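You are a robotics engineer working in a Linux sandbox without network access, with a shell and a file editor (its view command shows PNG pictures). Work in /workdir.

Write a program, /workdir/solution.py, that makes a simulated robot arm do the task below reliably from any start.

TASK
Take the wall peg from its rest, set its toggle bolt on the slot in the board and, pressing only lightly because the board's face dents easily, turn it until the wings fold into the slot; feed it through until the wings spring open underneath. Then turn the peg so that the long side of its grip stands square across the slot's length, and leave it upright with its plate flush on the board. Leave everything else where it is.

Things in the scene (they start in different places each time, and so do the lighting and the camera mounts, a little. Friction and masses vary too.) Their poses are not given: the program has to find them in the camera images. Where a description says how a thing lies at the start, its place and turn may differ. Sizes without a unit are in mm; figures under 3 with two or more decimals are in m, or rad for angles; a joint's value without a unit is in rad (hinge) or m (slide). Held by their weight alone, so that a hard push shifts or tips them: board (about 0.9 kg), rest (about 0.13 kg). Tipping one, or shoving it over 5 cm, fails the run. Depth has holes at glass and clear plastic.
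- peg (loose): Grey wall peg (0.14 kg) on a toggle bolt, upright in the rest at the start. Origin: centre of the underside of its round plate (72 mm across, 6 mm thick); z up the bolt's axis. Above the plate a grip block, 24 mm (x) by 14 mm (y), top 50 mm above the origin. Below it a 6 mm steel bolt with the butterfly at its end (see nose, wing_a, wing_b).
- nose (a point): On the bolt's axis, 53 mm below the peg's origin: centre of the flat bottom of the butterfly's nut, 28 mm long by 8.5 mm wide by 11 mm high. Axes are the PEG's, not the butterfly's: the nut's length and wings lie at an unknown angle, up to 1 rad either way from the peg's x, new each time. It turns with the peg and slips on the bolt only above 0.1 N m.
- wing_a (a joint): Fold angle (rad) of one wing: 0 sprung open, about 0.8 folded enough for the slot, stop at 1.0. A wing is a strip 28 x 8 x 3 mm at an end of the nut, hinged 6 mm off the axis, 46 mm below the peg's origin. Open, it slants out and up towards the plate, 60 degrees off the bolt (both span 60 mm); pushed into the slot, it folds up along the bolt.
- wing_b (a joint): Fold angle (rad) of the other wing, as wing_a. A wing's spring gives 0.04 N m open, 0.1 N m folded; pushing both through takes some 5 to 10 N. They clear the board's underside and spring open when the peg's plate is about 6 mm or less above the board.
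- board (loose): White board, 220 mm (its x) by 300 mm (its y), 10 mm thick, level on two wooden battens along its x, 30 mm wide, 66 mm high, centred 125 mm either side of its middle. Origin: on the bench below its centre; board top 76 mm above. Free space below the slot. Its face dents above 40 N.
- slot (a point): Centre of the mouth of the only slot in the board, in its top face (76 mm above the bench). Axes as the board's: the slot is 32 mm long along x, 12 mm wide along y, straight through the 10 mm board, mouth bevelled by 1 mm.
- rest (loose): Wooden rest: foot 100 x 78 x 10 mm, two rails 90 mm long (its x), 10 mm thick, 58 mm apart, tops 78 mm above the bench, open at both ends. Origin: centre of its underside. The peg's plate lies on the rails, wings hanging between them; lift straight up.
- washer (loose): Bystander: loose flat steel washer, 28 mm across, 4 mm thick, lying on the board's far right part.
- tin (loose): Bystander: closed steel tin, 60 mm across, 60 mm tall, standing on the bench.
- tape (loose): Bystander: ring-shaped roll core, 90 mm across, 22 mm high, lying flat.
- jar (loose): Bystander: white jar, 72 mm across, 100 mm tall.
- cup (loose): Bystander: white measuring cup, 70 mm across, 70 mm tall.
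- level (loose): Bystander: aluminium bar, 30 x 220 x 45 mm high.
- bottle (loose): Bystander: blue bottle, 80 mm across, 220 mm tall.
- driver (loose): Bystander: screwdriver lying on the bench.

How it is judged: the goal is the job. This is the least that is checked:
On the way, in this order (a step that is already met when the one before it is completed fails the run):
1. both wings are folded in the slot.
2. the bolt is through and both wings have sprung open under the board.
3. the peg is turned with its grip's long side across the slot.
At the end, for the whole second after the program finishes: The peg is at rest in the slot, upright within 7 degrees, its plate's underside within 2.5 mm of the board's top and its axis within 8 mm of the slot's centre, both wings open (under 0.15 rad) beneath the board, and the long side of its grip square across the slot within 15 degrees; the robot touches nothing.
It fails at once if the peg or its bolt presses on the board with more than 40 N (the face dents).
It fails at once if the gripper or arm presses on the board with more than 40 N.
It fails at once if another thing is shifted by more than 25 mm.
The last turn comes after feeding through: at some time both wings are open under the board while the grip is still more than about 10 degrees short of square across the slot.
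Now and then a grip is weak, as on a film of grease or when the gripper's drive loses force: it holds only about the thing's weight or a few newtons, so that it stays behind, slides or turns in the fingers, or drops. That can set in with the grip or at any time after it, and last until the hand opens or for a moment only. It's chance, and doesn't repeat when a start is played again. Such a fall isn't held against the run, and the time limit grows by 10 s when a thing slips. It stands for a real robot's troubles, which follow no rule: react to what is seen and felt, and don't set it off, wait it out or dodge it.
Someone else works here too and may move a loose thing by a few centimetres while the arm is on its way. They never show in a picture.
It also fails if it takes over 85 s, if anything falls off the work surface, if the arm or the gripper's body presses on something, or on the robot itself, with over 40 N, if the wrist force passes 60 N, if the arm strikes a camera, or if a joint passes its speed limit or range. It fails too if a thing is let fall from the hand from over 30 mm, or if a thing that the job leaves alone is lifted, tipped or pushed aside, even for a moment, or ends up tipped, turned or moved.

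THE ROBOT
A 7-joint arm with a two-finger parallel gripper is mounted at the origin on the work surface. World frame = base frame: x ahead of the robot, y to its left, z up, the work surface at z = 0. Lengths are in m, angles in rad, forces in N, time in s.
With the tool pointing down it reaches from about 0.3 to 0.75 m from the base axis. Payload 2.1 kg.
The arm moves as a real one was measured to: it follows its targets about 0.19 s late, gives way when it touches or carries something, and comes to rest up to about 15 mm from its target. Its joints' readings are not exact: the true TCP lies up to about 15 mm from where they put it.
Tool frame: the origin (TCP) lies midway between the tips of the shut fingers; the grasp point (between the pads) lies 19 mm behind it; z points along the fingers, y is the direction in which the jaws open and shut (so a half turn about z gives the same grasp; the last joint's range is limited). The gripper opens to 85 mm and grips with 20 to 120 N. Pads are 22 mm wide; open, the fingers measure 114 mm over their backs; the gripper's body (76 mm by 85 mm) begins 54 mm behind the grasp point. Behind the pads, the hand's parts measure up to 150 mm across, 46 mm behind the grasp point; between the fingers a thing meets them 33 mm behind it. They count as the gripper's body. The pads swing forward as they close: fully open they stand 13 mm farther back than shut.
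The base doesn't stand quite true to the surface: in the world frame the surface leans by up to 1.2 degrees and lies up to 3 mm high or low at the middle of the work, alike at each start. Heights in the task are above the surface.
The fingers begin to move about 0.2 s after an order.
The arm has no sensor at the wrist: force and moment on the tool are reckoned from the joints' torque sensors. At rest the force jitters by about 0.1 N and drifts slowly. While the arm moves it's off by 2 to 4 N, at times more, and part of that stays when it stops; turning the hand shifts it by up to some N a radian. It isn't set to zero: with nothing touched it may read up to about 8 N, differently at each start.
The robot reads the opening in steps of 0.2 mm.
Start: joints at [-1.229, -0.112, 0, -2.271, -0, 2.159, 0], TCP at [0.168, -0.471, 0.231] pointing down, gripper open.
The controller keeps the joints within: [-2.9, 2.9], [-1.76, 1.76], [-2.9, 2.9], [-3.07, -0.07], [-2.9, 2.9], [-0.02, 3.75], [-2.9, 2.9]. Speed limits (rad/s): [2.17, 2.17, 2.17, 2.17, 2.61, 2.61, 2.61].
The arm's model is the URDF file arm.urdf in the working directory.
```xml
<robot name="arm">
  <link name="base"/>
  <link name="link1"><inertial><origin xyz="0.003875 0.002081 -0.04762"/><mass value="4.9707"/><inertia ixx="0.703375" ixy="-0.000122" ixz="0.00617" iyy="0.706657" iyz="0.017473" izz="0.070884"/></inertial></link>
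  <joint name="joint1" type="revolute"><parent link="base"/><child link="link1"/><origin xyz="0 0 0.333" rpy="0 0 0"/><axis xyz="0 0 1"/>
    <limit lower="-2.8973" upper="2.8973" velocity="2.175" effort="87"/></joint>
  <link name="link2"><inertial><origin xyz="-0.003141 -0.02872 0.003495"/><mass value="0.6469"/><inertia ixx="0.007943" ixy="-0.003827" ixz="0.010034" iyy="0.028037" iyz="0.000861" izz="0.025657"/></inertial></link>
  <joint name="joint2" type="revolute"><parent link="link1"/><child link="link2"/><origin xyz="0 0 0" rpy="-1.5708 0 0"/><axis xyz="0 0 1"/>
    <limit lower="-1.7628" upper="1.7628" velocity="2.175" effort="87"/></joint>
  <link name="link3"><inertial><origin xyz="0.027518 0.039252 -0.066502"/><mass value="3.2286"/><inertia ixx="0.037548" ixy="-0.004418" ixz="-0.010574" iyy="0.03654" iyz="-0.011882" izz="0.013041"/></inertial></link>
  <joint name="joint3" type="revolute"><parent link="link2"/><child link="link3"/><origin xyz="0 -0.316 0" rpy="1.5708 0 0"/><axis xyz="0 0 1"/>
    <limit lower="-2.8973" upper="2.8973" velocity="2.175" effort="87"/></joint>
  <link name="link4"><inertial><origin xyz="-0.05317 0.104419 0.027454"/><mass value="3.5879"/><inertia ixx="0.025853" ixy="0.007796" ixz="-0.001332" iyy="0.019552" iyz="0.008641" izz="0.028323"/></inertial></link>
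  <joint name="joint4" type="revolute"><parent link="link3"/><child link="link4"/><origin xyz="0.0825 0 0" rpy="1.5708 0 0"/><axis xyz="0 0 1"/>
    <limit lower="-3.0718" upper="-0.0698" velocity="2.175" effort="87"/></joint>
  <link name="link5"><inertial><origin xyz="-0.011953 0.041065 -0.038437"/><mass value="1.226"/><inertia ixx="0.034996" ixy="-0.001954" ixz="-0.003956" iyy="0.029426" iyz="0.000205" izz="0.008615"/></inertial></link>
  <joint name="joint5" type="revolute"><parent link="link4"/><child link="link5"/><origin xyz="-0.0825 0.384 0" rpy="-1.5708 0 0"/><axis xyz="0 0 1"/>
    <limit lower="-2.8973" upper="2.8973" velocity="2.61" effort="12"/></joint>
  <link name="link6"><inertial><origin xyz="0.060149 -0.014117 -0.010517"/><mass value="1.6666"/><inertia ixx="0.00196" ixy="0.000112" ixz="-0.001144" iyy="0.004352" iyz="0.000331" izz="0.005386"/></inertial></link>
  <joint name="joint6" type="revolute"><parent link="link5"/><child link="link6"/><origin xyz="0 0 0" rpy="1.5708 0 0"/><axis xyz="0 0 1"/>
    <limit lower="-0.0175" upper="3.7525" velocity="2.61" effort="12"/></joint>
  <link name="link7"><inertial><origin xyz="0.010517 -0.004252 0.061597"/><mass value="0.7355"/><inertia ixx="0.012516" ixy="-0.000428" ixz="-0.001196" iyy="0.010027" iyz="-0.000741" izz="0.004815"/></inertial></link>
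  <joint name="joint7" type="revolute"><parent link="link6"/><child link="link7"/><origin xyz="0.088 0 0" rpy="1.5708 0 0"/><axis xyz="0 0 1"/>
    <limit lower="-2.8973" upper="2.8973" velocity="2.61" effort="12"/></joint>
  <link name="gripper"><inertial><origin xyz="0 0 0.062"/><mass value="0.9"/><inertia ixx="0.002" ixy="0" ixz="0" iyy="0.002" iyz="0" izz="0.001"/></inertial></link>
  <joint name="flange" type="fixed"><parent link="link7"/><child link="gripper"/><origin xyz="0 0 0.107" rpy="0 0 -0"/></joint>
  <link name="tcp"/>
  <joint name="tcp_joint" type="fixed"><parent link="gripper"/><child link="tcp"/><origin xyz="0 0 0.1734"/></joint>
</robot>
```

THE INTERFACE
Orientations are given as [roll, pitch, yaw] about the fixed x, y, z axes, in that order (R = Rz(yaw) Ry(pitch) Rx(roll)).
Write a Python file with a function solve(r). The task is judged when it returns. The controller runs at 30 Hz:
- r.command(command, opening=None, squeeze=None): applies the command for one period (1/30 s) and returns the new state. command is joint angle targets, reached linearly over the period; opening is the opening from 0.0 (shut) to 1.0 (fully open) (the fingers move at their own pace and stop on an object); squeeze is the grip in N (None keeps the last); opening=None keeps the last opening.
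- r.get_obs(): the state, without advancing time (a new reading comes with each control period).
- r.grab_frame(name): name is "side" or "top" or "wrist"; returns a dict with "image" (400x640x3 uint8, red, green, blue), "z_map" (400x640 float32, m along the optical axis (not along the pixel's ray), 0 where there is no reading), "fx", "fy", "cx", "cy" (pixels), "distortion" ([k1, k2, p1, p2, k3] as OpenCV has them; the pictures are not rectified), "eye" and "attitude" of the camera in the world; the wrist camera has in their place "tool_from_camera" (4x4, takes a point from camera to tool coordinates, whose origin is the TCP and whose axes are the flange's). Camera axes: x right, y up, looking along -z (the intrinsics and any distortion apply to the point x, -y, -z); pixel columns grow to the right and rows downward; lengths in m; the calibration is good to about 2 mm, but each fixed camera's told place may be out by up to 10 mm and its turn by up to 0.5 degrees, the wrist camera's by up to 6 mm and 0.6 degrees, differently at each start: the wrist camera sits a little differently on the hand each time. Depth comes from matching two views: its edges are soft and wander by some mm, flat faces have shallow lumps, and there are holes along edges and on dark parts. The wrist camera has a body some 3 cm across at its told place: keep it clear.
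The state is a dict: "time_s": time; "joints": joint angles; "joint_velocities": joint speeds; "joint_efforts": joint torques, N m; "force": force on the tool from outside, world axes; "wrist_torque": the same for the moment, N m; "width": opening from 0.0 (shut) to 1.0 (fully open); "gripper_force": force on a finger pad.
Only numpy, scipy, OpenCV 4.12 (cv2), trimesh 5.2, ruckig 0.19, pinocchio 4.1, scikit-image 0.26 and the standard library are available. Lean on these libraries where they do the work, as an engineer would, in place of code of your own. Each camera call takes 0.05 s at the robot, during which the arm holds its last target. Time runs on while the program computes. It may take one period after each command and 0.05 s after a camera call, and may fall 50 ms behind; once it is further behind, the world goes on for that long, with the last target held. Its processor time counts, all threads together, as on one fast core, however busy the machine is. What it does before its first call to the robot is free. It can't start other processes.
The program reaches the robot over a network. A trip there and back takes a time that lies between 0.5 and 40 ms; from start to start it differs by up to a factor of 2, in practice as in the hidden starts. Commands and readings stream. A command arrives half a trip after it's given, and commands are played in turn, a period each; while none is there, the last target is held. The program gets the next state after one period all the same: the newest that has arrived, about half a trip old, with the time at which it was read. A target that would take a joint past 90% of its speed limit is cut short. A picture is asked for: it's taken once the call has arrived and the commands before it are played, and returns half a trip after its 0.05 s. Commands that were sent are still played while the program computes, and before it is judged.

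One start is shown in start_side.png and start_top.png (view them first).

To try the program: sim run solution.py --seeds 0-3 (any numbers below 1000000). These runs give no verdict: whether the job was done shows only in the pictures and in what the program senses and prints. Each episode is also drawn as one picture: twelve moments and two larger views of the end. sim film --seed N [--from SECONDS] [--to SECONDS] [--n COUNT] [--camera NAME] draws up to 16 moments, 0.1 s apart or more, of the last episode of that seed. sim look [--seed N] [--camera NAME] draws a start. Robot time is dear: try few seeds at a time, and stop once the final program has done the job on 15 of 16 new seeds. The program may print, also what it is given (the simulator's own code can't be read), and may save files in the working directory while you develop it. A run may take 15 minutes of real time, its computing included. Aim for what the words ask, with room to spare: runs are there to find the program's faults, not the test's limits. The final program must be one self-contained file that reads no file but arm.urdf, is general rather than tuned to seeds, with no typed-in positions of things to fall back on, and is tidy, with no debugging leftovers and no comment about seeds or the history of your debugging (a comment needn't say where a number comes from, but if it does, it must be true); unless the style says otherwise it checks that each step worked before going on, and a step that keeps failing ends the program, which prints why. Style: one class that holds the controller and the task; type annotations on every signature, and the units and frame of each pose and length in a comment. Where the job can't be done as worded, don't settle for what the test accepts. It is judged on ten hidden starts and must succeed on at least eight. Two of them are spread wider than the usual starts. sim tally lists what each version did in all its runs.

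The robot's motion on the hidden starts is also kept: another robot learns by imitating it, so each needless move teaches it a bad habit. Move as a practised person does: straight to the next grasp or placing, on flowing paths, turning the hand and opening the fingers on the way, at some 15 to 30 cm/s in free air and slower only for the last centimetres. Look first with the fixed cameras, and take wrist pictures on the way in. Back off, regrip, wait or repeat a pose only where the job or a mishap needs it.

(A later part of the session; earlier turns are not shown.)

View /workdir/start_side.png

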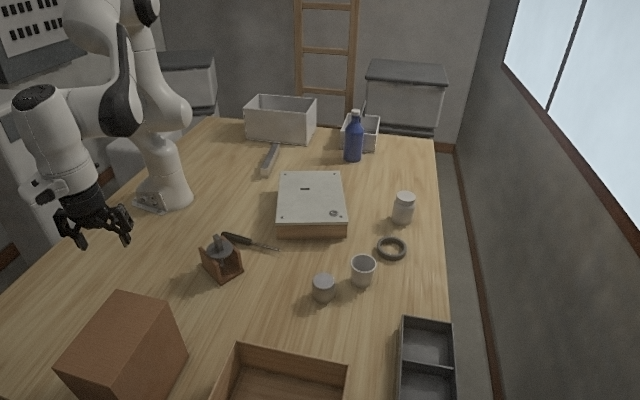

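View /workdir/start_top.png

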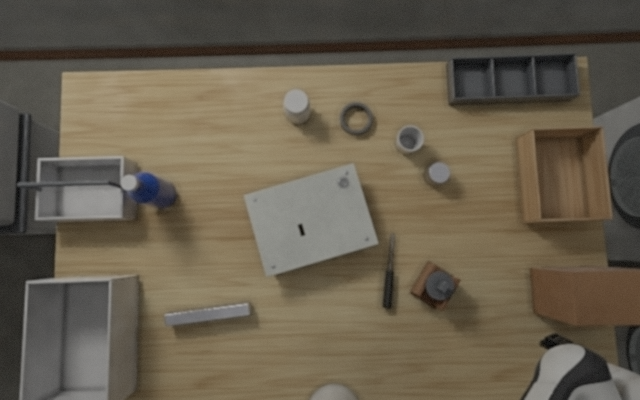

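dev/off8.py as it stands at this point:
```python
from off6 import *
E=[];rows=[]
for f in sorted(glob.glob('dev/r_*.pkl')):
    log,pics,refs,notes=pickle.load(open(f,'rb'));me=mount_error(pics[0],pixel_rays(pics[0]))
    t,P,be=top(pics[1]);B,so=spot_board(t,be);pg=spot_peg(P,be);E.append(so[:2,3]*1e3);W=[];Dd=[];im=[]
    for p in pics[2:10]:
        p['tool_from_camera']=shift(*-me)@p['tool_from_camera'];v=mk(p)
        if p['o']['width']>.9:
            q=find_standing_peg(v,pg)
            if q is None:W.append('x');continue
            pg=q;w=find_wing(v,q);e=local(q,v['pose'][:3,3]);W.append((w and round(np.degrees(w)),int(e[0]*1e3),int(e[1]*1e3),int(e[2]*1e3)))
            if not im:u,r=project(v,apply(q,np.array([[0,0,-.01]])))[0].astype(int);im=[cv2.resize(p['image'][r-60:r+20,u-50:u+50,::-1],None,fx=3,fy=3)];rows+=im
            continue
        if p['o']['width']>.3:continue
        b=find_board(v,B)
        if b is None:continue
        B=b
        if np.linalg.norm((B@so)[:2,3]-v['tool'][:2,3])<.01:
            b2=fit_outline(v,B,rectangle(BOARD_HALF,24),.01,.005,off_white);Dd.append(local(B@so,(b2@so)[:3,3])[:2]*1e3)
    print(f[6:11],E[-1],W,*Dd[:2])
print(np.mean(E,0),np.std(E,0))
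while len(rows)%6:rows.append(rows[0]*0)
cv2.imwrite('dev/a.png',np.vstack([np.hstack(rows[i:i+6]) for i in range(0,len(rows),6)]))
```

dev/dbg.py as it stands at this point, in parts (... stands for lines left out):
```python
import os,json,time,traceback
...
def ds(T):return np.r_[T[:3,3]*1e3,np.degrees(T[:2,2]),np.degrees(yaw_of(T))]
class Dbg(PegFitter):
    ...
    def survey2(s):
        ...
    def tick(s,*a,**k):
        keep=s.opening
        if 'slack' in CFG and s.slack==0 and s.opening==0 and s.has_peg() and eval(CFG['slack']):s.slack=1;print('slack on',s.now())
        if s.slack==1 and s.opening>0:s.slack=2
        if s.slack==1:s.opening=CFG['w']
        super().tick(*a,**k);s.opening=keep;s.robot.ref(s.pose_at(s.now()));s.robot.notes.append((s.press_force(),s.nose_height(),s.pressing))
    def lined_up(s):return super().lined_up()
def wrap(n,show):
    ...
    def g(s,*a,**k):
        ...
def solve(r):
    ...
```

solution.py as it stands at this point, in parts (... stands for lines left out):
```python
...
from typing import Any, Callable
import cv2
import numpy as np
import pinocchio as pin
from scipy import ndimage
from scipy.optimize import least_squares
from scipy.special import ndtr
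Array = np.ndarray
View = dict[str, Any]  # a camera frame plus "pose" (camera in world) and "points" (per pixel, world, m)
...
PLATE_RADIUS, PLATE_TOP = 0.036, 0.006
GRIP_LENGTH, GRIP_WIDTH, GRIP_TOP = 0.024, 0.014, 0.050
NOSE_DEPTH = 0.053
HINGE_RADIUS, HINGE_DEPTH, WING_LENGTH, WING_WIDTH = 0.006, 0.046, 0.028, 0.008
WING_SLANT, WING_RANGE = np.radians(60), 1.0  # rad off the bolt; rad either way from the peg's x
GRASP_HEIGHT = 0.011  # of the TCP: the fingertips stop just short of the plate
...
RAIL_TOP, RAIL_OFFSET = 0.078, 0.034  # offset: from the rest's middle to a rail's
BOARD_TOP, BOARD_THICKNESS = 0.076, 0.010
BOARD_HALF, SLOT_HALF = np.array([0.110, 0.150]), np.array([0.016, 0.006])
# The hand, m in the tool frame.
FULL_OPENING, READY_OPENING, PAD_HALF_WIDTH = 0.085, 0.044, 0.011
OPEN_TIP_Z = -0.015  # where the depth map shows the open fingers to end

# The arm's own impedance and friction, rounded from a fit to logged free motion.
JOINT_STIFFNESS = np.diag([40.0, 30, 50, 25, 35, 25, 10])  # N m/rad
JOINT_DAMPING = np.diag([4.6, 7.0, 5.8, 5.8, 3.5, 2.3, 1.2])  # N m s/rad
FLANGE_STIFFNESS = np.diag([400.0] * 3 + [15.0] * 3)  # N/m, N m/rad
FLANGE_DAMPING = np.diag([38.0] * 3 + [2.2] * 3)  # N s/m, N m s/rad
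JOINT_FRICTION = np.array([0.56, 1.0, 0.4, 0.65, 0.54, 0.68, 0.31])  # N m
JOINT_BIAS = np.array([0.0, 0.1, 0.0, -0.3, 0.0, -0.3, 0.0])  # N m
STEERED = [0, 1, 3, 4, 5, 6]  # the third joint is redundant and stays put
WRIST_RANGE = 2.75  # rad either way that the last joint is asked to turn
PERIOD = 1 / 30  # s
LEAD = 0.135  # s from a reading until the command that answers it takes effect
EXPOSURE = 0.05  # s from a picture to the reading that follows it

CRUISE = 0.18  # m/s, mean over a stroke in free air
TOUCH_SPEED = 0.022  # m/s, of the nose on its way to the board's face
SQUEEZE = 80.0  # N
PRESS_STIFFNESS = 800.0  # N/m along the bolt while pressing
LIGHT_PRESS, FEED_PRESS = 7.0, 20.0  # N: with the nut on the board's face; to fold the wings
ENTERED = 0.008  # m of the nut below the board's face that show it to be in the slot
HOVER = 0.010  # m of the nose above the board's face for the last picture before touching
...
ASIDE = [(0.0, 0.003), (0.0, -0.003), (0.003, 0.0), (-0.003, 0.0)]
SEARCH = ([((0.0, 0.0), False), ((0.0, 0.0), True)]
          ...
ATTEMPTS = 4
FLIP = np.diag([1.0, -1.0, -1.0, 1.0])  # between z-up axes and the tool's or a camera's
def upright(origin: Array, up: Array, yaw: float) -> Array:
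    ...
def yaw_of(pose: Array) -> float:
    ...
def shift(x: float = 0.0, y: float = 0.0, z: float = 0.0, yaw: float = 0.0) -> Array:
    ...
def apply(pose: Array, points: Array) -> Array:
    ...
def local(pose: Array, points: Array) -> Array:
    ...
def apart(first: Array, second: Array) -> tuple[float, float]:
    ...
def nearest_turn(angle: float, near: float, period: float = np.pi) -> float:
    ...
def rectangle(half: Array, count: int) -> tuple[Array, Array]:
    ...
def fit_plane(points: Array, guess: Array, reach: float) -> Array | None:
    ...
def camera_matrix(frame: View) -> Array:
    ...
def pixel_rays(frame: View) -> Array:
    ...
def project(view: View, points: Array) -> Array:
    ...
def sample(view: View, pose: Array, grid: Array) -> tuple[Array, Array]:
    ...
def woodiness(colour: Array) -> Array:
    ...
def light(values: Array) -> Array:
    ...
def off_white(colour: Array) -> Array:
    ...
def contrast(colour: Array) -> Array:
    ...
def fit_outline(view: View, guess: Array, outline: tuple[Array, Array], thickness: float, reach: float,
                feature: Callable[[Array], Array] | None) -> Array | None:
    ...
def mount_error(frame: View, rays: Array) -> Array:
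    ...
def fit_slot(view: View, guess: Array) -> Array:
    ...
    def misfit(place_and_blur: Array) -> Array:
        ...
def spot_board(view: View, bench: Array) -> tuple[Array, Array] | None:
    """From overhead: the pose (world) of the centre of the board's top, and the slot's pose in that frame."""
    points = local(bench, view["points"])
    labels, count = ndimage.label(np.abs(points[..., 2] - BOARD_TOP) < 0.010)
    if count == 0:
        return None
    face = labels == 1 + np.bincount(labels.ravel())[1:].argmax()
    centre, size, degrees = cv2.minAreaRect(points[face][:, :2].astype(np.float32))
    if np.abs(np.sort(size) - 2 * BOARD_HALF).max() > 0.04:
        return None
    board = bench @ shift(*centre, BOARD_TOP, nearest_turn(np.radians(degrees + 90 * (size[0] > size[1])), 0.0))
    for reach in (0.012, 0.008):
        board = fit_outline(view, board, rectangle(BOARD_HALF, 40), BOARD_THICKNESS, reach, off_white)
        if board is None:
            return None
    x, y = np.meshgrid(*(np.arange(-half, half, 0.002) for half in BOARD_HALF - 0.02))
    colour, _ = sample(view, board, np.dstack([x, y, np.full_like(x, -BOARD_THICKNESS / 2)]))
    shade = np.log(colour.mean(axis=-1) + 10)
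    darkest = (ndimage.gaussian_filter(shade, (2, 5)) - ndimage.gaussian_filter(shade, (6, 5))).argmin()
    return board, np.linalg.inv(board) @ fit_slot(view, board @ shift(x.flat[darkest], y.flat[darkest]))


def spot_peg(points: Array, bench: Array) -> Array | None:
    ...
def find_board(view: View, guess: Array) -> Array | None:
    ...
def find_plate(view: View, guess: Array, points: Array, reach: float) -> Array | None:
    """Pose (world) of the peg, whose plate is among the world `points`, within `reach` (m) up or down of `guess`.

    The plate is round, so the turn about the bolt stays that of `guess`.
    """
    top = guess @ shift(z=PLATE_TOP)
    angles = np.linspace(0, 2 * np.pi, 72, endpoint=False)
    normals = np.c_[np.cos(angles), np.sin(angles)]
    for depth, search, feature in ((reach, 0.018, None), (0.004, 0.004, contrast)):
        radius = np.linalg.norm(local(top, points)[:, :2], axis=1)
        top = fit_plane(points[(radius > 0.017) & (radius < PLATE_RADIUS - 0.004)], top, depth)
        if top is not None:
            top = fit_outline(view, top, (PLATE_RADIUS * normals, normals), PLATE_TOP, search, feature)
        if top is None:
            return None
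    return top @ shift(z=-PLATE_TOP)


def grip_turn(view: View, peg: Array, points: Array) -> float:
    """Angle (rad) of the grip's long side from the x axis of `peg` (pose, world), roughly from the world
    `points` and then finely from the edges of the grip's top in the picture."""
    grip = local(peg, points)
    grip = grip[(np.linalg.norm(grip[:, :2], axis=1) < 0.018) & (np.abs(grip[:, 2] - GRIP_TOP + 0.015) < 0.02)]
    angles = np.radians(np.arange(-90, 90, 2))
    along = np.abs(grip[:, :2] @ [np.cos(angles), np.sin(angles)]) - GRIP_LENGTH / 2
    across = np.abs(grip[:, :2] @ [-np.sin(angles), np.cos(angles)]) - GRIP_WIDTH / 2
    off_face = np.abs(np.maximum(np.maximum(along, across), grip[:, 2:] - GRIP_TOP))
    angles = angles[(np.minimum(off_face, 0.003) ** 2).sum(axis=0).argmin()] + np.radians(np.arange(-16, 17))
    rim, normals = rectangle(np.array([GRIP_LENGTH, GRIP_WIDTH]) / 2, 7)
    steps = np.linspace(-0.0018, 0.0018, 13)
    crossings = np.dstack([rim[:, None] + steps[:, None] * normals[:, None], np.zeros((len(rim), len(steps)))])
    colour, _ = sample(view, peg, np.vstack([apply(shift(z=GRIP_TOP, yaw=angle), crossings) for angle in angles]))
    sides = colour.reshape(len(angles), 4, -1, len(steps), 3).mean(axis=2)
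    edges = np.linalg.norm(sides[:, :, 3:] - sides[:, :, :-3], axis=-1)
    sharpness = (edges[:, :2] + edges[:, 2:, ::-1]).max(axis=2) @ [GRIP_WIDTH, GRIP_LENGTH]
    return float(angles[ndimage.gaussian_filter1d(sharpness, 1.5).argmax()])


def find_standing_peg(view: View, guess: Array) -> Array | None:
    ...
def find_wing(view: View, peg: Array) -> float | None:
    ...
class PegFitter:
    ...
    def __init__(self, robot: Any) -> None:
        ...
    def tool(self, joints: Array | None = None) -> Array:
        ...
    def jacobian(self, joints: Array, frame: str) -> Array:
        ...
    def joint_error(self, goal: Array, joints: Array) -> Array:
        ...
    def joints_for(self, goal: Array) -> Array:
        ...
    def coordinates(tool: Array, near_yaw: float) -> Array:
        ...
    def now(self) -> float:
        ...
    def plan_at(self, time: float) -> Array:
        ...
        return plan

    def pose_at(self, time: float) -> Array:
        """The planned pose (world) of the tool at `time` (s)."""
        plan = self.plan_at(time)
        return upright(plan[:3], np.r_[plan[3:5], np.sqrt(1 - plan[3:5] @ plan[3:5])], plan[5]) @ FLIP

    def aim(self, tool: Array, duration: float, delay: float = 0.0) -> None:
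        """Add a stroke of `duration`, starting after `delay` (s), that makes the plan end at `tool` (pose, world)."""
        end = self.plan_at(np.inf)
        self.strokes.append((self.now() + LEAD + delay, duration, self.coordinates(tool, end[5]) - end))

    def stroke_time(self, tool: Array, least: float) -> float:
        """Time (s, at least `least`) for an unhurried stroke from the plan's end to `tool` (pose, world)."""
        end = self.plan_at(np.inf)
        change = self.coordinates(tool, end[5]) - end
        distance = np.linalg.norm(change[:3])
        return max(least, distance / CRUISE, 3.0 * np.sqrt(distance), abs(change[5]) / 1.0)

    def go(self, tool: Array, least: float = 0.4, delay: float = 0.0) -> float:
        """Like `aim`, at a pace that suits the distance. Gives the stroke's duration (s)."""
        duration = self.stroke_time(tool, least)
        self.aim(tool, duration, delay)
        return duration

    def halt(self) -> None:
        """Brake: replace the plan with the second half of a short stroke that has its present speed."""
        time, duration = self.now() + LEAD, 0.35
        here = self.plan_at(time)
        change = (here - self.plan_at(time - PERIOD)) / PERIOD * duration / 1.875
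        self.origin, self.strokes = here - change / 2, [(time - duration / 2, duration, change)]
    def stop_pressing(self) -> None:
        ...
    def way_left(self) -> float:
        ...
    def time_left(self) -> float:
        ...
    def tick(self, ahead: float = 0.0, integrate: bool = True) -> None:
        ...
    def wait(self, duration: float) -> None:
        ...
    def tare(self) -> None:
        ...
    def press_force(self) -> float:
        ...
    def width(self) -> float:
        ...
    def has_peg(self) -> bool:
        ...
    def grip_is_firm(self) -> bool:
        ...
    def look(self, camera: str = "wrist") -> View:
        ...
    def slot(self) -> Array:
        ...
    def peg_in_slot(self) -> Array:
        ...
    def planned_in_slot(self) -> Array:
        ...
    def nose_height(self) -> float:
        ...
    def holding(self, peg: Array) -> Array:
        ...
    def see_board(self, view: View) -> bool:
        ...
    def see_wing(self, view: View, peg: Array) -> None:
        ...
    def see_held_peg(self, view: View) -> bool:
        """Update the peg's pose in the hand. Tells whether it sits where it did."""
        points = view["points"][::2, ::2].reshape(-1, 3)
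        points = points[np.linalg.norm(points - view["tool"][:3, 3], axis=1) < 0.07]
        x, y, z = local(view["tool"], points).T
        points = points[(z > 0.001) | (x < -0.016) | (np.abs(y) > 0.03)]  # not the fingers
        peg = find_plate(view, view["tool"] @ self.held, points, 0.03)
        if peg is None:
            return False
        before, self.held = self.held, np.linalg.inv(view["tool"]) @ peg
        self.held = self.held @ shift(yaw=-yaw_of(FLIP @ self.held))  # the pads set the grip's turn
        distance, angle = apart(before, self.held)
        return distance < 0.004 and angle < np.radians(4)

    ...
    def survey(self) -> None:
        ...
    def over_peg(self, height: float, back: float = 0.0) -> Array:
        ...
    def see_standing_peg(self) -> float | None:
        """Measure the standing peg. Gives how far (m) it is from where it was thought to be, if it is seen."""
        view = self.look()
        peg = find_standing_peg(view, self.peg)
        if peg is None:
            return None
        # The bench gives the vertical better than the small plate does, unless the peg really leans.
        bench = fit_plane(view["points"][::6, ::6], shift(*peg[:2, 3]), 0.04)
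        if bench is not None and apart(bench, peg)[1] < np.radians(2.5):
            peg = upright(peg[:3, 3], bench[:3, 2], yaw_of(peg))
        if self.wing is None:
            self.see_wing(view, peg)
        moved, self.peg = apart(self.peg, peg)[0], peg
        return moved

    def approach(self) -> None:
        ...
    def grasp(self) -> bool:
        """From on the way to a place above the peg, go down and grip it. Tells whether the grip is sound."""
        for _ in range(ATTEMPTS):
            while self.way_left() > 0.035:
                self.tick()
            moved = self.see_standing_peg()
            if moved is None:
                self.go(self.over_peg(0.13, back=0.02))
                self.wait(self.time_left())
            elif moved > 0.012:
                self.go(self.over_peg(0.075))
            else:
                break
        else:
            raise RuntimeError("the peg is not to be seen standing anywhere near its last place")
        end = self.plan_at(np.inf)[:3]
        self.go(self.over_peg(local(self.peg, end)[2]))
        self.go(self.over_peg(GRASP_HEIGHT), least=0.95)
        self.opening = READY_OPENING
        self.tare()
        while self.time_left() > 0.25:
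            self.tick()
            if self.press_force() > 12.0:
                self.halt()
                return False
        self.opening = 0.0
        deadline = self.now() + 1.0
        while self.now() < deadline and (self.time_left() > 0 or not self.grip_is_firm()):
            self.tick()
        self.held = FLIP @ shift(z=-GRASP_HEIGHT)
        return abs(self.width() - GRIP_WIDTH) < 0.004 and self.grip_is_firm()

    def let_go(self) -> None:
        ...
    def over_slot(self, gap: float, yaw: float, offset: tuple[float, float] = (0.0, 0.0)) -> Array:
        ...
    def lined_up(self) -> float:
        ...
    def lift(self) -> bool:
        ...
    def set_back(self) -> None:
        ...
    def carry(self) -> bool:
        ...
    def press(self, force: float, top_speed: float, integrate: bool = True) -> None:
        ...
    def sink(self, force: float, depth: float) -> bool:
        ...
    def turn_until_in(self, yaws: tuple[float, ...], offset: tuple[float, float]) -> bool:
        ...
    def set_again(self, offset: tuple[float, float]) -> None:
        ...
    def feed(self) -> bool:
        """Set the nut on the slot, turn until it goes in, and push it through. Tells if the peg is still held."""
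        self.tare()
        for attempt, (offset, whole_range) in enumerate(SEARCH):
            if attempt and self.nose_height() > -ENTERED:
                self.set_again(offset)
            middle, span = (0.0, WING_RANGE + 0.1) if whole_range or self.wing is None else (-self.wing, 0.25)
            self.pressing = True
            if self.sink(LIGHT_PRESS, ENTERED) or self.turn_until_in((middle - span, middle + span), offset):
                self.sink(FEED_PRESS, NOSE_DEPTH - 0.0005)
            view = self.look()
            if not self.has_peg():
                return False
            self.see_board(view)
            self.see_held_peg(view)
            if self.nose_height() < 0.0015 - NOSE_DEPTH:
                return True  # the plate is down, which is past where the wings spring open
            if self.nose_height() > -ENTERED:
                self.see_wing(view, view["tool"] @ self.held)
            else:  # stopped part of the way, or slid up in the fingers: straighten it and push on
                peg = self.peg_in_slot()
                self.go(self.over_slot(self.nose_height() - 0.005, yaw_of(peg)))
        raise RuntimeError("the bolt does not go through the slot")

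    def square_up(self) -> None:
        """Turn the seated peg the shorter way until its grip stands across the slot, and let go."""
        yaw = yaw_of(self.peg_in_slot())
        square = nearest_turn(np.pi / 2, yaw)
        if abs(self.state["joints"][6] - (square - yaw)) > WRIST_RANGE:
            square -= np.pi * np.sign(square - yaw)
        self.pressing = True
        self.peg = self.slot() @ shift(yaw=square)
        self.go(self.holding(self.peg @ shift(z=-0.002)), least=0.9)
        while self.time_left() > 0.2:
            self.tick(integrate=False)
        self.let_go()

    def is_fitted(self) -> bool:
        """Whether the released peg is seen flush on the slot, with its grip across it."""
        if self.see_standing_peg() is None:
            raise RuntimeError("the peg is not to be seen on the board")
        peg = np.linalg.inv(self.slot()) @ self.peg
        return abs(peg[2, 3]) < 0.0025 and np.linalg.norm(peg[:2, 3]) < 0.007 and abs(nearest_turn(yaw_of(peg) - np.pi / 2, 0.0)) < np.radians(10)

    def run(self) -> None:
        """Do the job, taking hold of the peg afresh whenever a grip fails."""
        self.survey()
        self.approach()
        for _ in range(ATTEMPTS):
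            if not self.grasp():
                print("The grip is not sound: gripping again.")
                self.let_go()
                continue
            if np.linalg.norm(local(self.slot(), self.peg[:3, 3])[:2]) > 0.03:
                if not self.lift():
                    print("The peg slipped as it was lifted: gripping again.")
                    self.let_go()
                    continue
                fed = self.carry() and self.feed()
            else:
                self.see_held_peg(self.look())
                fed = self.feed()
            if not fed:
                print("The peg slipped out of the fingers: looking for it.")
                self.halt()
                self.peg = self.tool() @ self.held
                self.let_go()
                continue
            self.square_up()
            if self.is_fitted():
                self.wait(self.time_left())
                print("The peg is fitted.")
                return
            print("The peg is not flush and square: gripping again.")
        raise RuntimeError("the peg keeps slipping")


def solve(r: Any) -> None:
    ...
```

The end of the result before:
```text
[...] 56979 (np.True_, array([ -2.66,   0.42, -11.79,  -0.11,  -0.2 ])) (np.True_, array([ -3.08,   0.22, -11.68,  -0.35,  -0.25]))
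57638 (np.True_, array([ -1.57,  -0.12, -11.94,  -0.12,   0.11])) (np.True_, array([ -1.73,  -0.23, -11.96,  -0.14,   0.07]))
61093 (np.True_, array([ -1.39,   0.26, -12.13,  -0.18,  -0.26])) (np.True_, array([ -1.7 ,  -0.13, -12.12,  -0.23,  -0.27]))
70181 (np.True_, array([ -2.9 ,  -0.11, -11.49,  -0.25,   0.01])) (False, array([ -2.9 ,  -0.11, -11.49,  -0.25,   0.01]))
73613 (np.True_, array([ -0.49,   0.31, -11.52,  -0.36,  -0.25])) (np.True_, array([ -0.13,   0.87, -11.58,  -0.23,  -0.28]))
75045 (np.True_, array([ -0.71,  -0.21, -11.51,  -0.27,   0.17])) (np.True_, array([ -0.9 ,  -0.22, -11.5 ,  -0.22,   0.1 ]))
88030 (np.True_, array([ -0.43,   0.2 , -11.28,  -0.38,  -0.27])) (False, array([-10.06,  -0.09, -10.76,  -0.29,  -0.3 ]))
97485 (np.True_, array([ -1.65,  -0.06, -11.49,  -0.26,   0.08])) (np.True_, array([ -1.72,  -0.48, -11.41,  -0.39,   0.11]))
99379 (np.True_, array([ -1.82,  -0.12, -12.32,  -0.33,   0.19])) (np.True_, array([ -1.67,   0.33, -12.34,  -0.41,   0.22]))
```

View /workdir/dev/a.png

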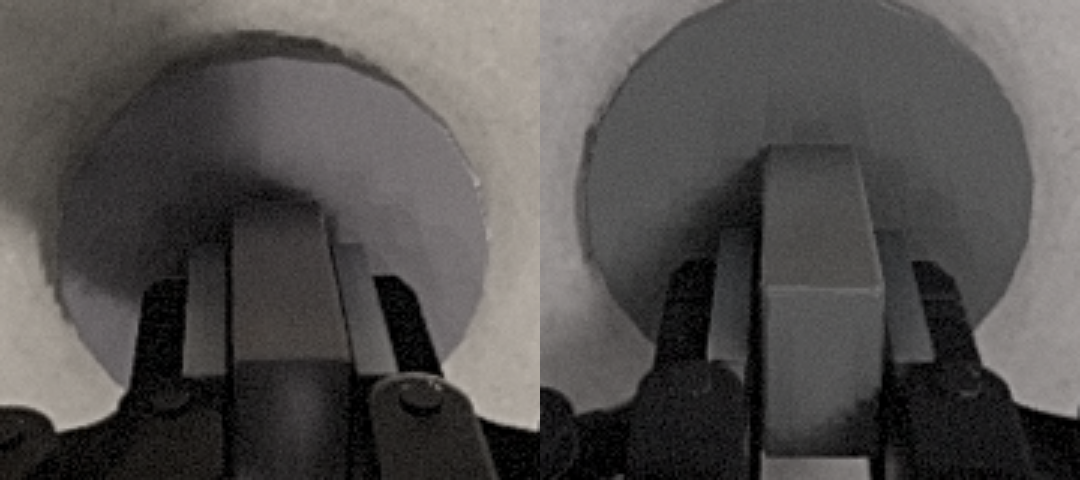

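```bash
cd /workdir; python - <<'E'
s=open('solution.py').read()
a=s.index("    for depth, search, feature in ((reach, 0.018");b=s.index("def grip_turn")
s=s[:a]+'''    for depth, search, feature in ((reach, 0.018, None), (0.004, 0.004, contrast)):
        radius = np.linalg.norm(local(top, points)[:, :2], axis=1)
        top = fit_plane(points[(radius > 0.017) & (radius < PLATE_RADIUS - 0.004)], top, depth)
        if top is None:
            return None
        centred = fit_outline(view, top, (PLATE_RADIUS * normals, normals), PLATE_TOP, search, feature)
        if centred is not None:
            top = centred
        elif feature is None:  # a shadow may spoil the colour edge, but the depth edge must be there
            return None
    return top @ shift(z=-PLATE_TOP)


'''+s[b:]
open('solution.py','w').write(s)
E
echo '{"v":1,"slack":"s.now()>5 and 0.15<s.way_left()<0.25","w":0.0148}' > dev/cfg.json; sed -i 's/if s.slack==1 and s.opening>0:s.slack=2/if s.slack==1 and not hasattr(s,"t0"):s.t0=s.now()\n        if s.slack==1 and (s.opening>0 or s.now()>s.t0+CFG.get("dur",99)):s.slack=2/' dev/dbg.py;  echo '{"v":1,"slack":"s.now()>5 and 0.2<s.way_left()<0.3","w":0.0148,"dur":0.3}' > dev/cfg.json; sim run dev/dbg.py --seeds 19; echo '{"v":1,"slack":"s.pressing and s.nose_height()<0.009","w":0.0148,"dur":0.3}' > dev/cfg.json; sim run dev/dbg.py --seeds 20
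```

```text
seed 19: ran (13.36 s, 0.09 s of it while the program computed)
  peaks (forces smoothed over 0.04 s; joint_speed as a share of its limit): {'wrist_N': 6.78, 'joint_speed': 0.72}
  printed:
    0.00-0.31 survey None (array([ 437.5, -239.5,   70. ,   -0.5,   -0.5,    2. ]), array([458.8, 121.4,  71.2,  -0.5,  -0.5, -17.3]), array([ 1.3,  3.3, -1.1]), np.float64(0.117))
    1.68-1.79 see_standing_peg 0.023 (array([ 435.6, -258.8,   82.2,   -0.9,    0.7,    4. ]), -13)
    1.99-2.11 see_standing_peg 0.0015 (array([ 437.1, -259. ,   82.1,   -1. ,    0.7,   -0. ]), -13)
    1.79-3.44 grasp True (13.0, 78, -13)
    4.16-4.16 see_held_peg True [ -1.2  -0.1 -11.6  -0.3   0.   -0. ]
    3.44-4.16 lift True -6
    5.34-5.34 see_held_peg True [ -1.5  -0.  -11.6  -0.1  -0.1   0. ]
    5.34-5.34 see_board True (array([462.4, 108.9,  82.3,  -1.5,  -0.1, -18.2]), array([-19.6,  29.3]))
    6.29-6.29 see_held_peg True [ -1.5   0.1 -11.6  -0.2  -0.   -0. ]
    6.29-6.29 see_board True (array([462.8, 108.9,  82.2,  -1.6,  -0.4, -18.4]), array([-19.6,  29.3]))
    4.16-6.29 carry True (array([-2.4,  2.2, 66. ,  0.3,  0.1,  6.8]), -2.0)
    6.29-7.39 sink True (array([-0.3, -0.2, 44.8, -0. ,  0. ,  5.8]), 1.1)
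    7.39-9.22 sink True (array([-1. , -0.7,  0.4,  0. ,  0. ,  5.8]), -0.5)
    9.34-9.34 see_board True (array([461.8, 109.2,  82. ,  -1.6,  -0.4, -18.2]), array([-19.6,  29.3]))
    9.34-9.34 see_held_peg True [ -2.    0.3 -11.6  -0.3  -0.1   0. ]
    6.29-9.34 feed True (array([-0.4, -0.3, -0.1, -0.1, -0.1,  5.7]), -0.5)
    11.88-11.99 see_standing_peg 0.0021 (array([463.6, 108.2,  82.7,  -1.7,   0.1,  71.8]), -6)
    11.88-11.99 is_fitted True [ 2.  -0.4  0.7 -0.3  0.5 90. ]
    The peg is fitted.
    weak [] maxF 9.208045746951043
    saved /workdir/dev/r_67276.pkl
seed 19 drawn, picture: /workdir/pics/film_30_19.png
1 run
seed 20: ran (15.47 s, 0.17 s of it while the program computed)
  peaks (forces smoothed over 0.04 s; joint_speed as a share of its limit): {'wrist_N': 8.99, 'joint_speed': 0.58}
  printed:
    0.00-0.38 survey None (array([ 372.9, -362.6,   89.2,   -0.2,    0.1,   24. ]), array([401.7, 265.1,  86.7,  -0.2,   0.1,   1.1]), array([-0.9, -0.1, -3.8]), np.float64(0.116))
    1.65-1.77 see_standing_peg 0.0134 (array([ 376.3, -372.1,   80.5,   -1.3,    1.1,   24. ]), -54)
    2.00-2.11 see_standing_peg 0.0008 (array([ 376.1, -372.7,   81. ,   -1.4,    1. ,   25. ]), -54)
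    1.83-3.44 grasp True (13.0, 78, -54)
    4.16-4.16 see_held_peg True [  0.2  -0.1 -12.3  -0.3   0.2  -0. ]
    3.44-4.16 lift True -54
    6.51-6.51 see_held_peg True [  0.3  -0.1 -12.4  -0.3   0.1  -0. ]
    6.51-6.51 see_board True (array([416.7, 274.6,  83.6,  -2.2,  -0.7,   0.8]), array([-19.9,  29.1]))
    7.46-7.46 see_held_peg True [  0.3  -0.1 -12.4  -0.3   0.1   0. ]
    7.46-7.46 see_board True (array([416.7, 274.6,  82.4,  -2.2,  -1. ,   0.6]), array([-19.9,  29.1]))
    4.16-7.46 carry True (array([-2. , -1.1, 66.8,  0.2,  0.2, 53.6]), -1.9)
    slack on 7.7583
    7.46-8.62 sink False (array([-0.1, -0.2, 50.7, -0.1,  0. , 53.5]), 5.3)
    8.96-9.43 sink True (array([-1.2, -1.3, 44.9,  0.1,  0.2, 48.7]), 5.9)
    8.62-9.43 turn_until_in True (array([-1.2, -1.3, 44.9,  0.1,  0.2, 48.7]), 5.9)
    9.43-11.93 sink False (array([-2. , -1. ,  2.7,  0. , -0. , 48.6]), 8.6)
    12.03-12.03 see_board True (array([415. , 274. ,  82.1,  -2.1,  -0.9,   0.6]), array([-19.9,  29.1]))
    12.03-12.03 see_held_peg True [  1.   -0.1 -14.3  -2.5   0.   -0. ]
    7.46-12.03 feed True (array([ 0.1,  0.2,  1. , -1.4, -1.8, 48.6]), 8.9)
    14.00-14.12 see_standing_peg 0.0014 (array([416. , 274.3,  83. ,  -2. ,  -1.1,  90.6]), -54)
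    14.00-14.12 is_fitted True [ 1.   0.3  0.9  0.2 -0.2 90. ]
    The peg is fitted.
    weak [(7.99, 34), (8.62, 55), (13.13, 36)] maxF 10.61844110939484
    saved /workdir/dev/r_57547.pkl
seed 20 drawn, picture: /workdir/pics/film_31_20.png
1 run
```

```bash
cd /workdir; python - <<'E'
s=open('solution.py').read()
def rep(a,b):
    global s
    assert s.count(a)==1,a
    s=s.replace(a,b)
rep('''        if self.wing is None:
            self.see_wing(view, peg)
        moved, self.peg = apart(self.peg, peg)[0], peg
        return moved
''','''        moved, turned = apart(self.peg, peg)[0], yaw_of(peg) - yaw_of(self.peg)
        if self.wing is None:
            self.see_wing(view, peg)
        elif moved < 0.005 and abs(turned) < 0.15:  # only a better look at the grip: the wing has not turned
            self.wing -= turned
        self.peg = peg
        return moved
''')
open('solution.py','w').write(s)
E
echo '{"v":1,"slack":"0.25<s.way_left()<0.34 and s.tool()[2,3]>.17","w":0.0148,"dur":0.4}' > dev/cfg.json; sim run dev/dbg.py --seeds 19
```

```text
seed 19: ran (10.95 s, 0.1 s of it while the program computed)
  peaks (forces smoothed over 0.04 s; joint_speed as a share of its limit): {'wrist_N': 2.79, 'joint_speed': 0.34}
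  printed:
    0.00-0.32 survey None (array([ 437.5, -239.5,   70. ,   -0.5,   -0.5,    2. ]), array([458.8, 121.4,  71.2,  -0.5,  -0.5, -17.3]), array([ 1.3,  3.3, -1.1]), np.float64(0.117))
    1.68-1.80 see_standing_peg 0.0231 (array([ 435.9, -258.9,   82.3,   -0.9,    0.7,    2. ]), -11)
    2.00-2.12 see_standing_peg 0.0013 (array([ 437.1, -258.7,   82. ,   -1. ,    0.7,   -1. ]), -8)
    1.80-3.45 grasp True (13.0, 78, -8)
    4.17-4.17 see_held_peg True [ -1.3  -0.1 -11.6  -0.1  -0.   -0. ]
    3.45-4.17 lift True -5
    slack on 4.5
    4.17-5.35 carry False (array([ 18.1, -79.2,  93.7,  -0.6,   0.3,   9.4]), 0.1)
    The peg slipped out of the fingers: looking for it.
    6.62-6.73 see_standing_peg None (array([451.7,  39.6, 176.5,  -1. ,   0. ,  -7.9]), -5)
    7.57-7.68 see_standing_peg None (array([451.7,  39.6, 176.5,  -1. ,   0. ,  -7.9]), -5)
    8.25-8.37 see_standing_peg None (array([451.7,  39.6, 176.5,  -1. ,   0. ,  -7.9]), -5)
    8.93-9.05 see_standing_peg None (array([451.7,  39.6, 176.5,  -1. ,   0. ,  -7.9]), -5)
    GIVE UP the peg is not to be seen standing anywhere near its last place
    weak [(4.77, 0)] maxF 0
    saved /workdir/dev/r_67276.pkl
seed 19 drawn, picture: /workdir/pics/film_32_19.png
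1 run
```

```bash
cd /workdir; sim film --seed 19 --from 4.6 --to 6.3 --n 12 --camera wrist
```

View /workdir/pics/film_32_19.png

```text
picture: /workdir/pics/part_1_19.png
```

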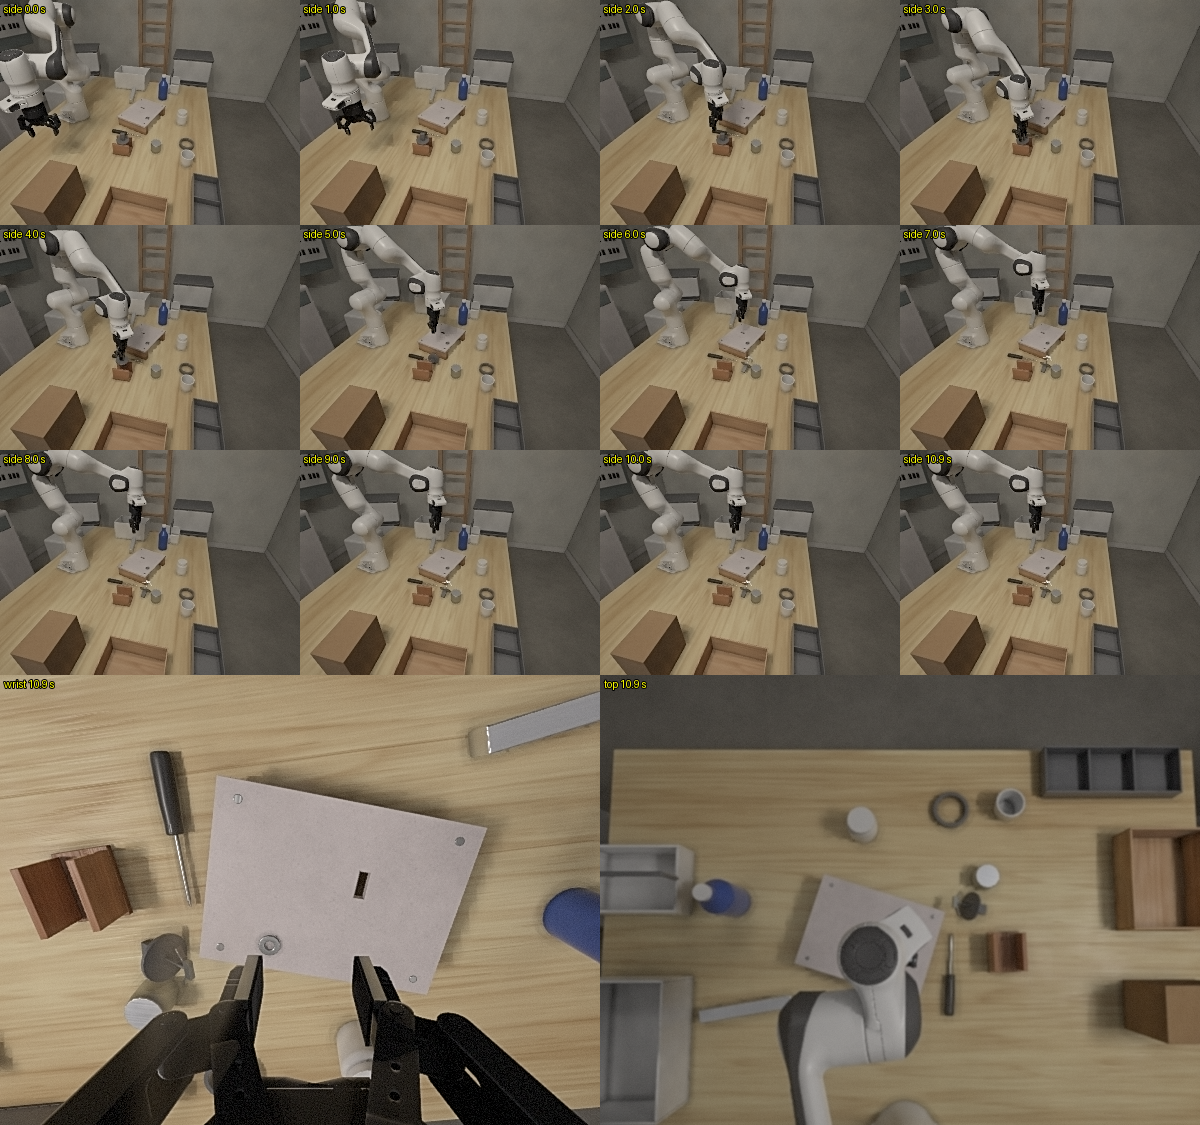

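```bash
cd /workdir; python - <<'E'
s=open('solution.py').read()
def rep(a,b):
    global s
    assert s.count(a)==1,a
    s=s.replace(a,b)
rep("# The arm's own impedance and friction, rounded from a fit to logged free motion.","# A rough model of the arm's own impedance and friction; feedback takes up the rest.")
rep("    labels, count = ndimage.label(np.abs(points[..., 2] - BOARD_TOP) < 0.010)\n","    at_height = (np.abs(points[..., 2] - BOARD_TOP) < 0.010).astype(float)\n    labels, count = ndimage.label(ndimage.uniform_filter(at_height, 5) > 0.65)\n")
rep("    face = labels == 1 + np.bincount(labels.ravel())[1:].argmax()","    face = (labels == 1 + np.bincount(labels.ravel())[1:].argmax()) & (at_height > 0)")
rep("return distance < 0.004 and angle","return distance < 0.006 and angle")
rep('''    def aim(self''','''    def aim(self''')
rep('''    def stroke_time(self, tool: Array, least: float) -> float:
        """Time (s, at least `least`) for an unhurried stroke from the plan's end to `tool` (pose, world)."""
        end = self.plan_at(np.inf)
        change = self.coordinates(tool, end[5]) - end
        distance = np.linalg.norm(change[:3])
        return max(least, distance / CRUISE, 3.0 * np.sqrt(distance), abs(change[5]) / 1.0)

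    def go(self, tool: Array, least: float = 0.4, delay: float = 0.0) -> float:
        """Like `aim`, at a pace that suits the distance. Gives the stroke's duration (s)."""
        duration = self.stroke_time(tool, least)
''','''    def go(self, tool: Array, least: float = 0.4, delay: float = 0.0) -> float:
        """Like `aim`, at a pace that suits the distance. Gives the stroke's duration (s, at least `least`)."""
        end = self.plan_at(np.inf)
        change = self.coordinates(tool, end[5]) - end
        distance = np.linalg.norm(change[:3])
        duration = max(least, distance / CRUISE, 3.0 * np.sqrt(distance), abs(change[5]) / TURN_RATE)
''')
rep("CRUISE = 0.18  # m/s, mean over a stroke in free air","CRUISE, TURN_RATE = 0.18, 1.0  # m/s and rad/s, the most that a stroke averages")
rep('''                peg = self.peg_in_slot()
                self.go(self.over_slot(self.nose_height() - 0.005, yaw_of(peg)))''','''                self.go(self.over_slot(self.nose_height() - 0.005, yaw_of(self.peg_in_slot())))''')
rep('''        self.pressing = True
        self.peg = self.slot()''','''        self.peg = self.slot()''')
rep('''        return abs(peg[2, 3]) < 0.0025 and np.linalg.norm(peg[:2, 3]) < 0.007 and abs(nearest_turn(yaw_of(peg) - np.pi / 2, 0.0)) < np.radians(10)''','''        off_square = abs(nearest_turn(yaw_of(peg) - np.pi / 2, 0.0))
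        return abs(peg[2, 3]) < 0.0025 and np.linalg.norm(peg[:2, 3]) < 0.007 and off_square < np.radians(10)''')
rep('raise RuntimeError("the peg keeps slipping")','raise RuntimeError(f"the peg is not fitted after {ATTEMPTS} grips")')
rep("the peg is not to be seen standing anywhere near its last place","the peg is not standing near its last place (it may have fallen over)")
rep('''            if moved is None:
                self.go(self.over_peg(0.13, back=0.02))''','''            if moved is None:  # stand off for a wider view
                self.go(self.over_peg(0.13, back=0.02))''')
open('solution.py','w').write(s)
E
awk 'length>120{print FILENAME": "FNR}' solution.py; OMP_NUM_THREADS=1 python dev/off8.py | tail -1; sed -n '/^class PegFitter/,$p' solution.py | sed -n '/def survey/,$p'
```

```text
[-20.02  29.66] [0.3  0.43]
    def survey(self) -> None:
        """Find the peg, the board and the slot from overhead, and check the wrist camera against the fingers."""
        self.mount_error = mount_error(self.look(), self.rays["wrist"])
        view = self.look("top")
        reach = np.linalg.norm(view["points"][..., :2], axis=-1)
        view["points"][(reach < 0.2) | (reach > 0.95)] = np.nan
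        points = view["points"][np.isfinite(view["points"][..., 0])]
        bench = fit_plane(points[::10], np.eye(4), 0.04)
        if bench is None:
            raise RuntimeError("the bench is not in the overhead picture")
        board, peg = spot_board(view, bench), spot_peg(points, bench)
        if board is None or peg is None:
            raise RuntimeError(f"the {'board' if board is None else 'peg'} is not in the overhead picture")
        (self.board, self.slot_on_board), self.peg, self.up = board, peg, bench[:3, 2]
        start, end = peg[:2, 3], self.slot()[:2, 3]
        way = local(shift(*start, 0.0, np.arctan2(*(end - start)[::-1])), points)
        under = (way[:, 0] > 0.05) & (way[:, 0] < np.linalg.norm(end - start)) & (np.abs(way[:, 1]) < 0.06)
        self.carry_height = max(RAIL_TOP, np.percentile(local(bench, points[under])[:, 2], 99.5)) + 0.035
        self.state = self.robot.get_obs()

    def over_peg(self, height: float, back: float = 0.0) -> Array:
        """Pose (world) of the tool `height` above the standing peg's origin and `back` along its -x (m)."""
        return self.peg @ shift(x=-back, z=height) @ FLIP

    def see_standing_peg(self) -> float | None:
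        """Measure the standing peg. Gives how far (m) it is from where it was thought to be, if it is seen."""
        view = self.look()
        peg = find_standing_peg(view, self.peg)
        if peg is None:
            return None
        # The bench gives the vertical better than the small plate does, unless the peg really leans.
        bench = fit_plane(view["points"][::6, ::6], shift(*peg[:2, 3]), 0.04)
        if bench is not None and apart(bench, peg)[1] < np.radians(2.5):
            peg = upright(peg[:3, 3], bench[:3, 2], yaw_of(peg))
        moved, turned = apart(self.peg, peg)[0], yaw_of(peg) - yaw_of(self.peg)
        if self.wing is None:
            self.see_wing(view, peg)
        elif moved < 0.005 and abs(turned) < 0.15:  # only a better look at the grip: the wing has not turned
            self.wing -= turned
        self.peg = peg
        return moved

    def approach(self) -> None:
        """Come in along the rails, where a wing can be seen under the plate, and correct the aim on the way."""
        overhead_height = self.peg[2, 3]
        duration = self.go(self.over_peg(0.11, back=0.075))
        self.aim(self.over_peg(0.075), 1.2, delay=duration - 0.8)
        for distance in (0.1, 0.065):
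            while self.way_left() > distance:
                self.tick()
            if self.wing is None and self.see_standing_peg() is not None:
                self.go(self.over_peg(0.075), least=0.6)
        self.board[2, 3] += self.peg[2, 3] - overhead_height  # the overhead camera is as far out for the board

    def grasp(self) -> bool:
        """From on the way to a place above the peg, go down and grip it. Tells whether the grip is sound."""
        for _ in range(ATTEMPTS):
            while self.way_left() > 0.035:
                self.tick()
            moved = self.see_standing_peg()
            if moved is None:  # stand off for a wider view
                self.go(self.over_peg(0.13, back=0.02))
                self.wait(self.time_left())
            elif moved > 0.012:
                self.go(self.over_peg(0.075))
            else:
                break
        else:
            raise RuntimeError("the peg is not standing near its last place (it may have fallen over)")
        end = self.plan_at(np.inf)[:3]
        self.go(self.over_peg(local(self.peg, end)[2]))
        self.go(self.over_peg(GRASP_HEIGHT), least=0.95)
        self.opening = READY_OPENING
        self.tare()
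        while self.time_left() > 0.25:
            self.tick()
            if self.press_force() > 12.0:
                self.halt()
                return False
        self.opening = 0.0
        deadline = self.now() + 1.0
        while self.now() < deadline and (self.time_left() > 0 or not self.grip_is_firm()):
            self.tick()
        self.held = FLIP @ shift(z=-GRASP_HEIGHT)
        return abs(self.width() - GRIP_WIDTH) < 0.004 and self.grip_is_firm()

    def let_go(self) -> None:
        """Open the fingers and set off to a place just above the peg."""
        self.opening = READY_OPENING
        deadline = self.now() + 1.0
        while self.width() < GRIP_WIDTH + 0.004 and self.now() < deadline:
            self.tick()
        self.stop_pressing()
        self.go(self.over_peg(0.085))
        self.wait(self.time_left() - 0.15)

    def over_slot(self, gap: float, yaw: float, offset: tuple[float, float] = (0.0, 0.0)) -> Array:
        """Pose (world) of the tool with the nose `gap` above the slot, moved by `offset` (m, slot frame),
        and the peg turned by `yaw` (rad) from the slot's length."""
        return self.holding(self.slot() @ shift(*offset, gap + NOSE_DEPTH, yaw))

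    def lined_up(self) -> float:
        """The peg's turn (rad, slot frame) that should line the butterfly up with the slot, or begin the search."""
        return WING_RANGE if self.wing is None else -self.wing

    def lift(self) -> bool:
        """Lift the peg straight out and set off for the slot. If it slides in the fingers, set it back instead."""
        rise = NOSE_DEPTH + self.carry_height - RAIL_TOP
        duration = self.go(self.holding(self.peg @ shift(z=rise)))
        self.go(self.over_slot(self.carry_height - BOARD_TOP, self.lined_up()), delay=0.4 * duration)
        end = self.now() + 0.65 * duration
        while self.now() < end and self.grip_is_firm():
            self.tick()
        if self.grip_is_firm():
            view = self.look()
            if self.see_held_peg(view) and self.grip_is_firm():
                self.see_wing(view, view["tool"] @ self.held)
                return True
        self.set_back()
        return False

    def set_back(self) -> None:
        """Lower a slipping peg to where it stood, so long as it is still between the fingers."""
        self.halt()
        height = local(self.peg, (self.pose_at(np.inf) @ self.held)[:3, 3])[2]
        self.go(self.holding(self.peg @ shift(z=height)), least=0.3)
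        self.go(self.holding(self.peg), least=0.6, delay=0.1)
        while self.time_left() > 0 and self.has_peg() and self.press_force() < 12.0:
            self.tick()
        self.halt()

    def carry(self) -> bool:
        """Bring the nose to just above the slot, measuring board and peg on the way. Tells if the peg is still held."""
        for distance in (0.115, 0.06, 0.005):
            while self.way_left() > distance and self.has_peg():
                self.tick()
            view = self.look()
            if not self.has_peg():
                return False
            self.see_held_peg(view)
            if self.see_board(view):
                break
        else:
            raise RuntimeError("the board is not to be seen near its last place")
        self.go(self.over_slot(HOVER, self.lined_up()), least=1.1)
        for _ in range(ATTEMPTS):
            self.wait(self.time_left() - 0.42)
            view = self.look()
            if not self.has_peg():
                return False
            self.see_held_peg(view)
            seen = self.see_board(view)
            goal = self.over_slot(HOVER, self.lined_up())
            if seen and apart(self.pose_at(np.inf), goal)[0] < 0.006:
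                self.go(goal, least=0.35)
                return True
            self.go(goal, least=0.7)
        raise RuntimeError("the peg cannot be lined up with the slot")

    def press(self, force: float, top_speed: float, integrate: bool = True) -> None:
        """For one period, sink at up to `top_speed` (m/s), giving way so as to press with `force` (N)."""
        speed = np.clip(0.0035 * (force - self.press_force()), -0.03, top_speed)
        self.strokes.append((self.now() + LEAD, 0.15, np.r_[-speed * PERIOD * self.up, np.zeros(3)]))
        self.tick(integrate=integrate)

    def sink(self, force: float, depth: float) -> bool:
        """Press with up to `force` (N) until the nose is `depth` (m) below the board's face or stops. Tells which."""
        lowest, since = self.nose_height(), self.now()
        while self.has_peg() and self.now() < since + (0.3 if self.press_force() > 0.6 * force else 1.0):
            height = self.nose_height()
            if height < -depth:
                return True
            if height < lowest - 0.001:
                lowest, since = height, self.now()
            # The plan runs ahead of a peg that meets resistance, so the plate's landing is timed by the plan.
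            plate_gap = self.planned_in_slot()[2, 3]
            top_speed = TOUCH_SPEED if height > -0.003 else np.clip(2.5 * (plate_gap - 0.001), 0.010, 0.04)
            self.press(force, top_speed, integrate=height > -0.002)
        return False

    def turn_until_in(self, yaws: tuple[float, ...], offset: tuple[float, float]) -> bool:
        """Pressing lightly at `offset` (m), turn the peg to each of `yaws` (rad), both in the slot's frame.

        Stops as soon as the nut drops, and tells whether it went into the slot.
        """
        face = self.nose_height()
        for yaw in yaws:
            planned = self.planned_in_slot()
            duration = 0.5 + abs(yaw - yaw_of(planned)) / 0.5
            self.aim(self.over_slot(planned[2, 3] - NOSE_DEPTH, yaw, offset), duration)
            end = self.now() + LEAD + duration
            while self.now() < end and self.has_peg():
                self.press(LIGHT_PRESS, TOUCH_SPEED)
                if self.nose_height() < face - 0.002:
                    self.halt()
                    return self.sink(LIGHT_PRESS, ENTERED)
        return False

    def set_again(self, offset: tuple[float, float]) -> None:
        """Lift the nose just off the board and line it up anew, at `offset` (m, slot frame)."""
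        self.stop_pressing()
        self.go(shift(*(0.005 - self.nose_height()) * self.up) @ self.pose_at(np.inf))
        self.go(self.over_slot(0.005, self.lined_up(), offset), least=0.5, delay=0.25)
        self.wait(self.time_left())
        self.tare()

    def feed(self) -> bool:
        """Set the nut on the slot, turn until it goes in, and push it through. Tells if the peg is still held."""
        self.tare()
        for attempt, (offset, whole_range) in enumerate(SEARCH):
            if attempt and self.nose_height() > -ENTERED:
                self.set_again(offset)
            middle, span = (0.0, WING_RANGE + 0.1) if whole_range or self.wing is None else (-self.wing, 0.25)
            self.pressing = True
            if self.sink(LIGHT_PRESS, ENTERED) or self.turn_until_in((middle - span, middle + span), offset):
                self.sink(FEED_PRESS, NOSE_DEPTH - 0.0005)
            view = self.look()
            if not self.has_peg():
                return False
            self.see_board(view)
            self.see_held_peg(view)
            if self.nose_height() < 0.0015 - NOSE_DEPTH:
                return True  # the plate is down, which is past where the wings spring open
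            if self.nose_height() > -ENTERED:
                self.see_wing(view, view["tool"] @ self.held)
            else:  # stopped part of the way, or slid up in the fingers: straighten it and push on
                self.go(self.over_slot(self.nose_height() - 0.005, yaw_of(self.peg_in_slot())))
        raise RuntimeError("the bolt does not go through the slot")

    def square_up(self) -> None:
        """Turn the seated peg the shorter way until its grip stands across the slot, and let go."""
        yaw = yaw_of(self.peg_in_slot())
        square = nearest_turn(np.pi / 2, yaw)
        if abs(self.state["joints"][6] - (square - yaw)) > WRIST_RANGE:
            square -= np.pi * np.sign(square - yaw)
        self.peg = self.slot() @ shift(yaw=square)
        self.go(self.holding(self.peg @ shift(z=-0.002)), least=0.9)
        while self.time_left() > 0.2:
            self.tick(integrate=False)
        self.let_go()

    def is_fitted(self) -> bool:
        """Whether the released peg is seen flush on the slot, with its grip across it."""
        if self.see_standing_peg() is None:
            raise RuntimeError("the peg is not to be seen on the board")
        peg = np.linalg.inv(self.slot()) @ self.peg
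        off_square = abs(nearest_turn(yaw_of(peg) - np.pi / 2, 0.0))
        return abs(peg[2, 3]) < 0.0025 and np.linalg.norm(peg[:2, 3]) < 0.007 and off_square < np.radians(10)

    def run(self) -> None:
        """Do the job, taking hold of the peg afresh whenever a grip fails."""
        self.survey()
        self.approach()
        for _ in range(ATTEMPTS):
            if not self.grasp():
                print("The grip is not sound: gripping again.")
                self.let_go()
                continue
            if np.linalg.norm(local(self.slot(), self.peg[:3, 3])[:2]) > 0.03:
                if not self.lift():
                    print("The peg slipped as it was lifted: gripping again.")
                    self.let_go()
                    continue
                fed = self.carry() and self.feed()
            else:
                self.see_held_peg(self.look())
                fed = self.feed()
            if not fed:
                print("The peg slipped out of the fingers: looking for it.")
                self.halt()
                self.peg = self.tool() @ self.held
                self.let_go()
                continue
            self.square_up()
            if self.is_fitted():
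                self.wait(self.time_left())
                print("The peg is fitted.")
                return
            print("The peg is not flush and square: gripping again.")
        raise RuntimeError(f"the peg is not fitted after {ATTEMPTS} grips")


def solve(r: Any) -> None:
    """Fit the peg with the robot `r`, or print why that failed."""
    try:
        PegFitter(r).run()
    except RuntimeError as failure:
        print(f"Giving up: {failure}.")
```

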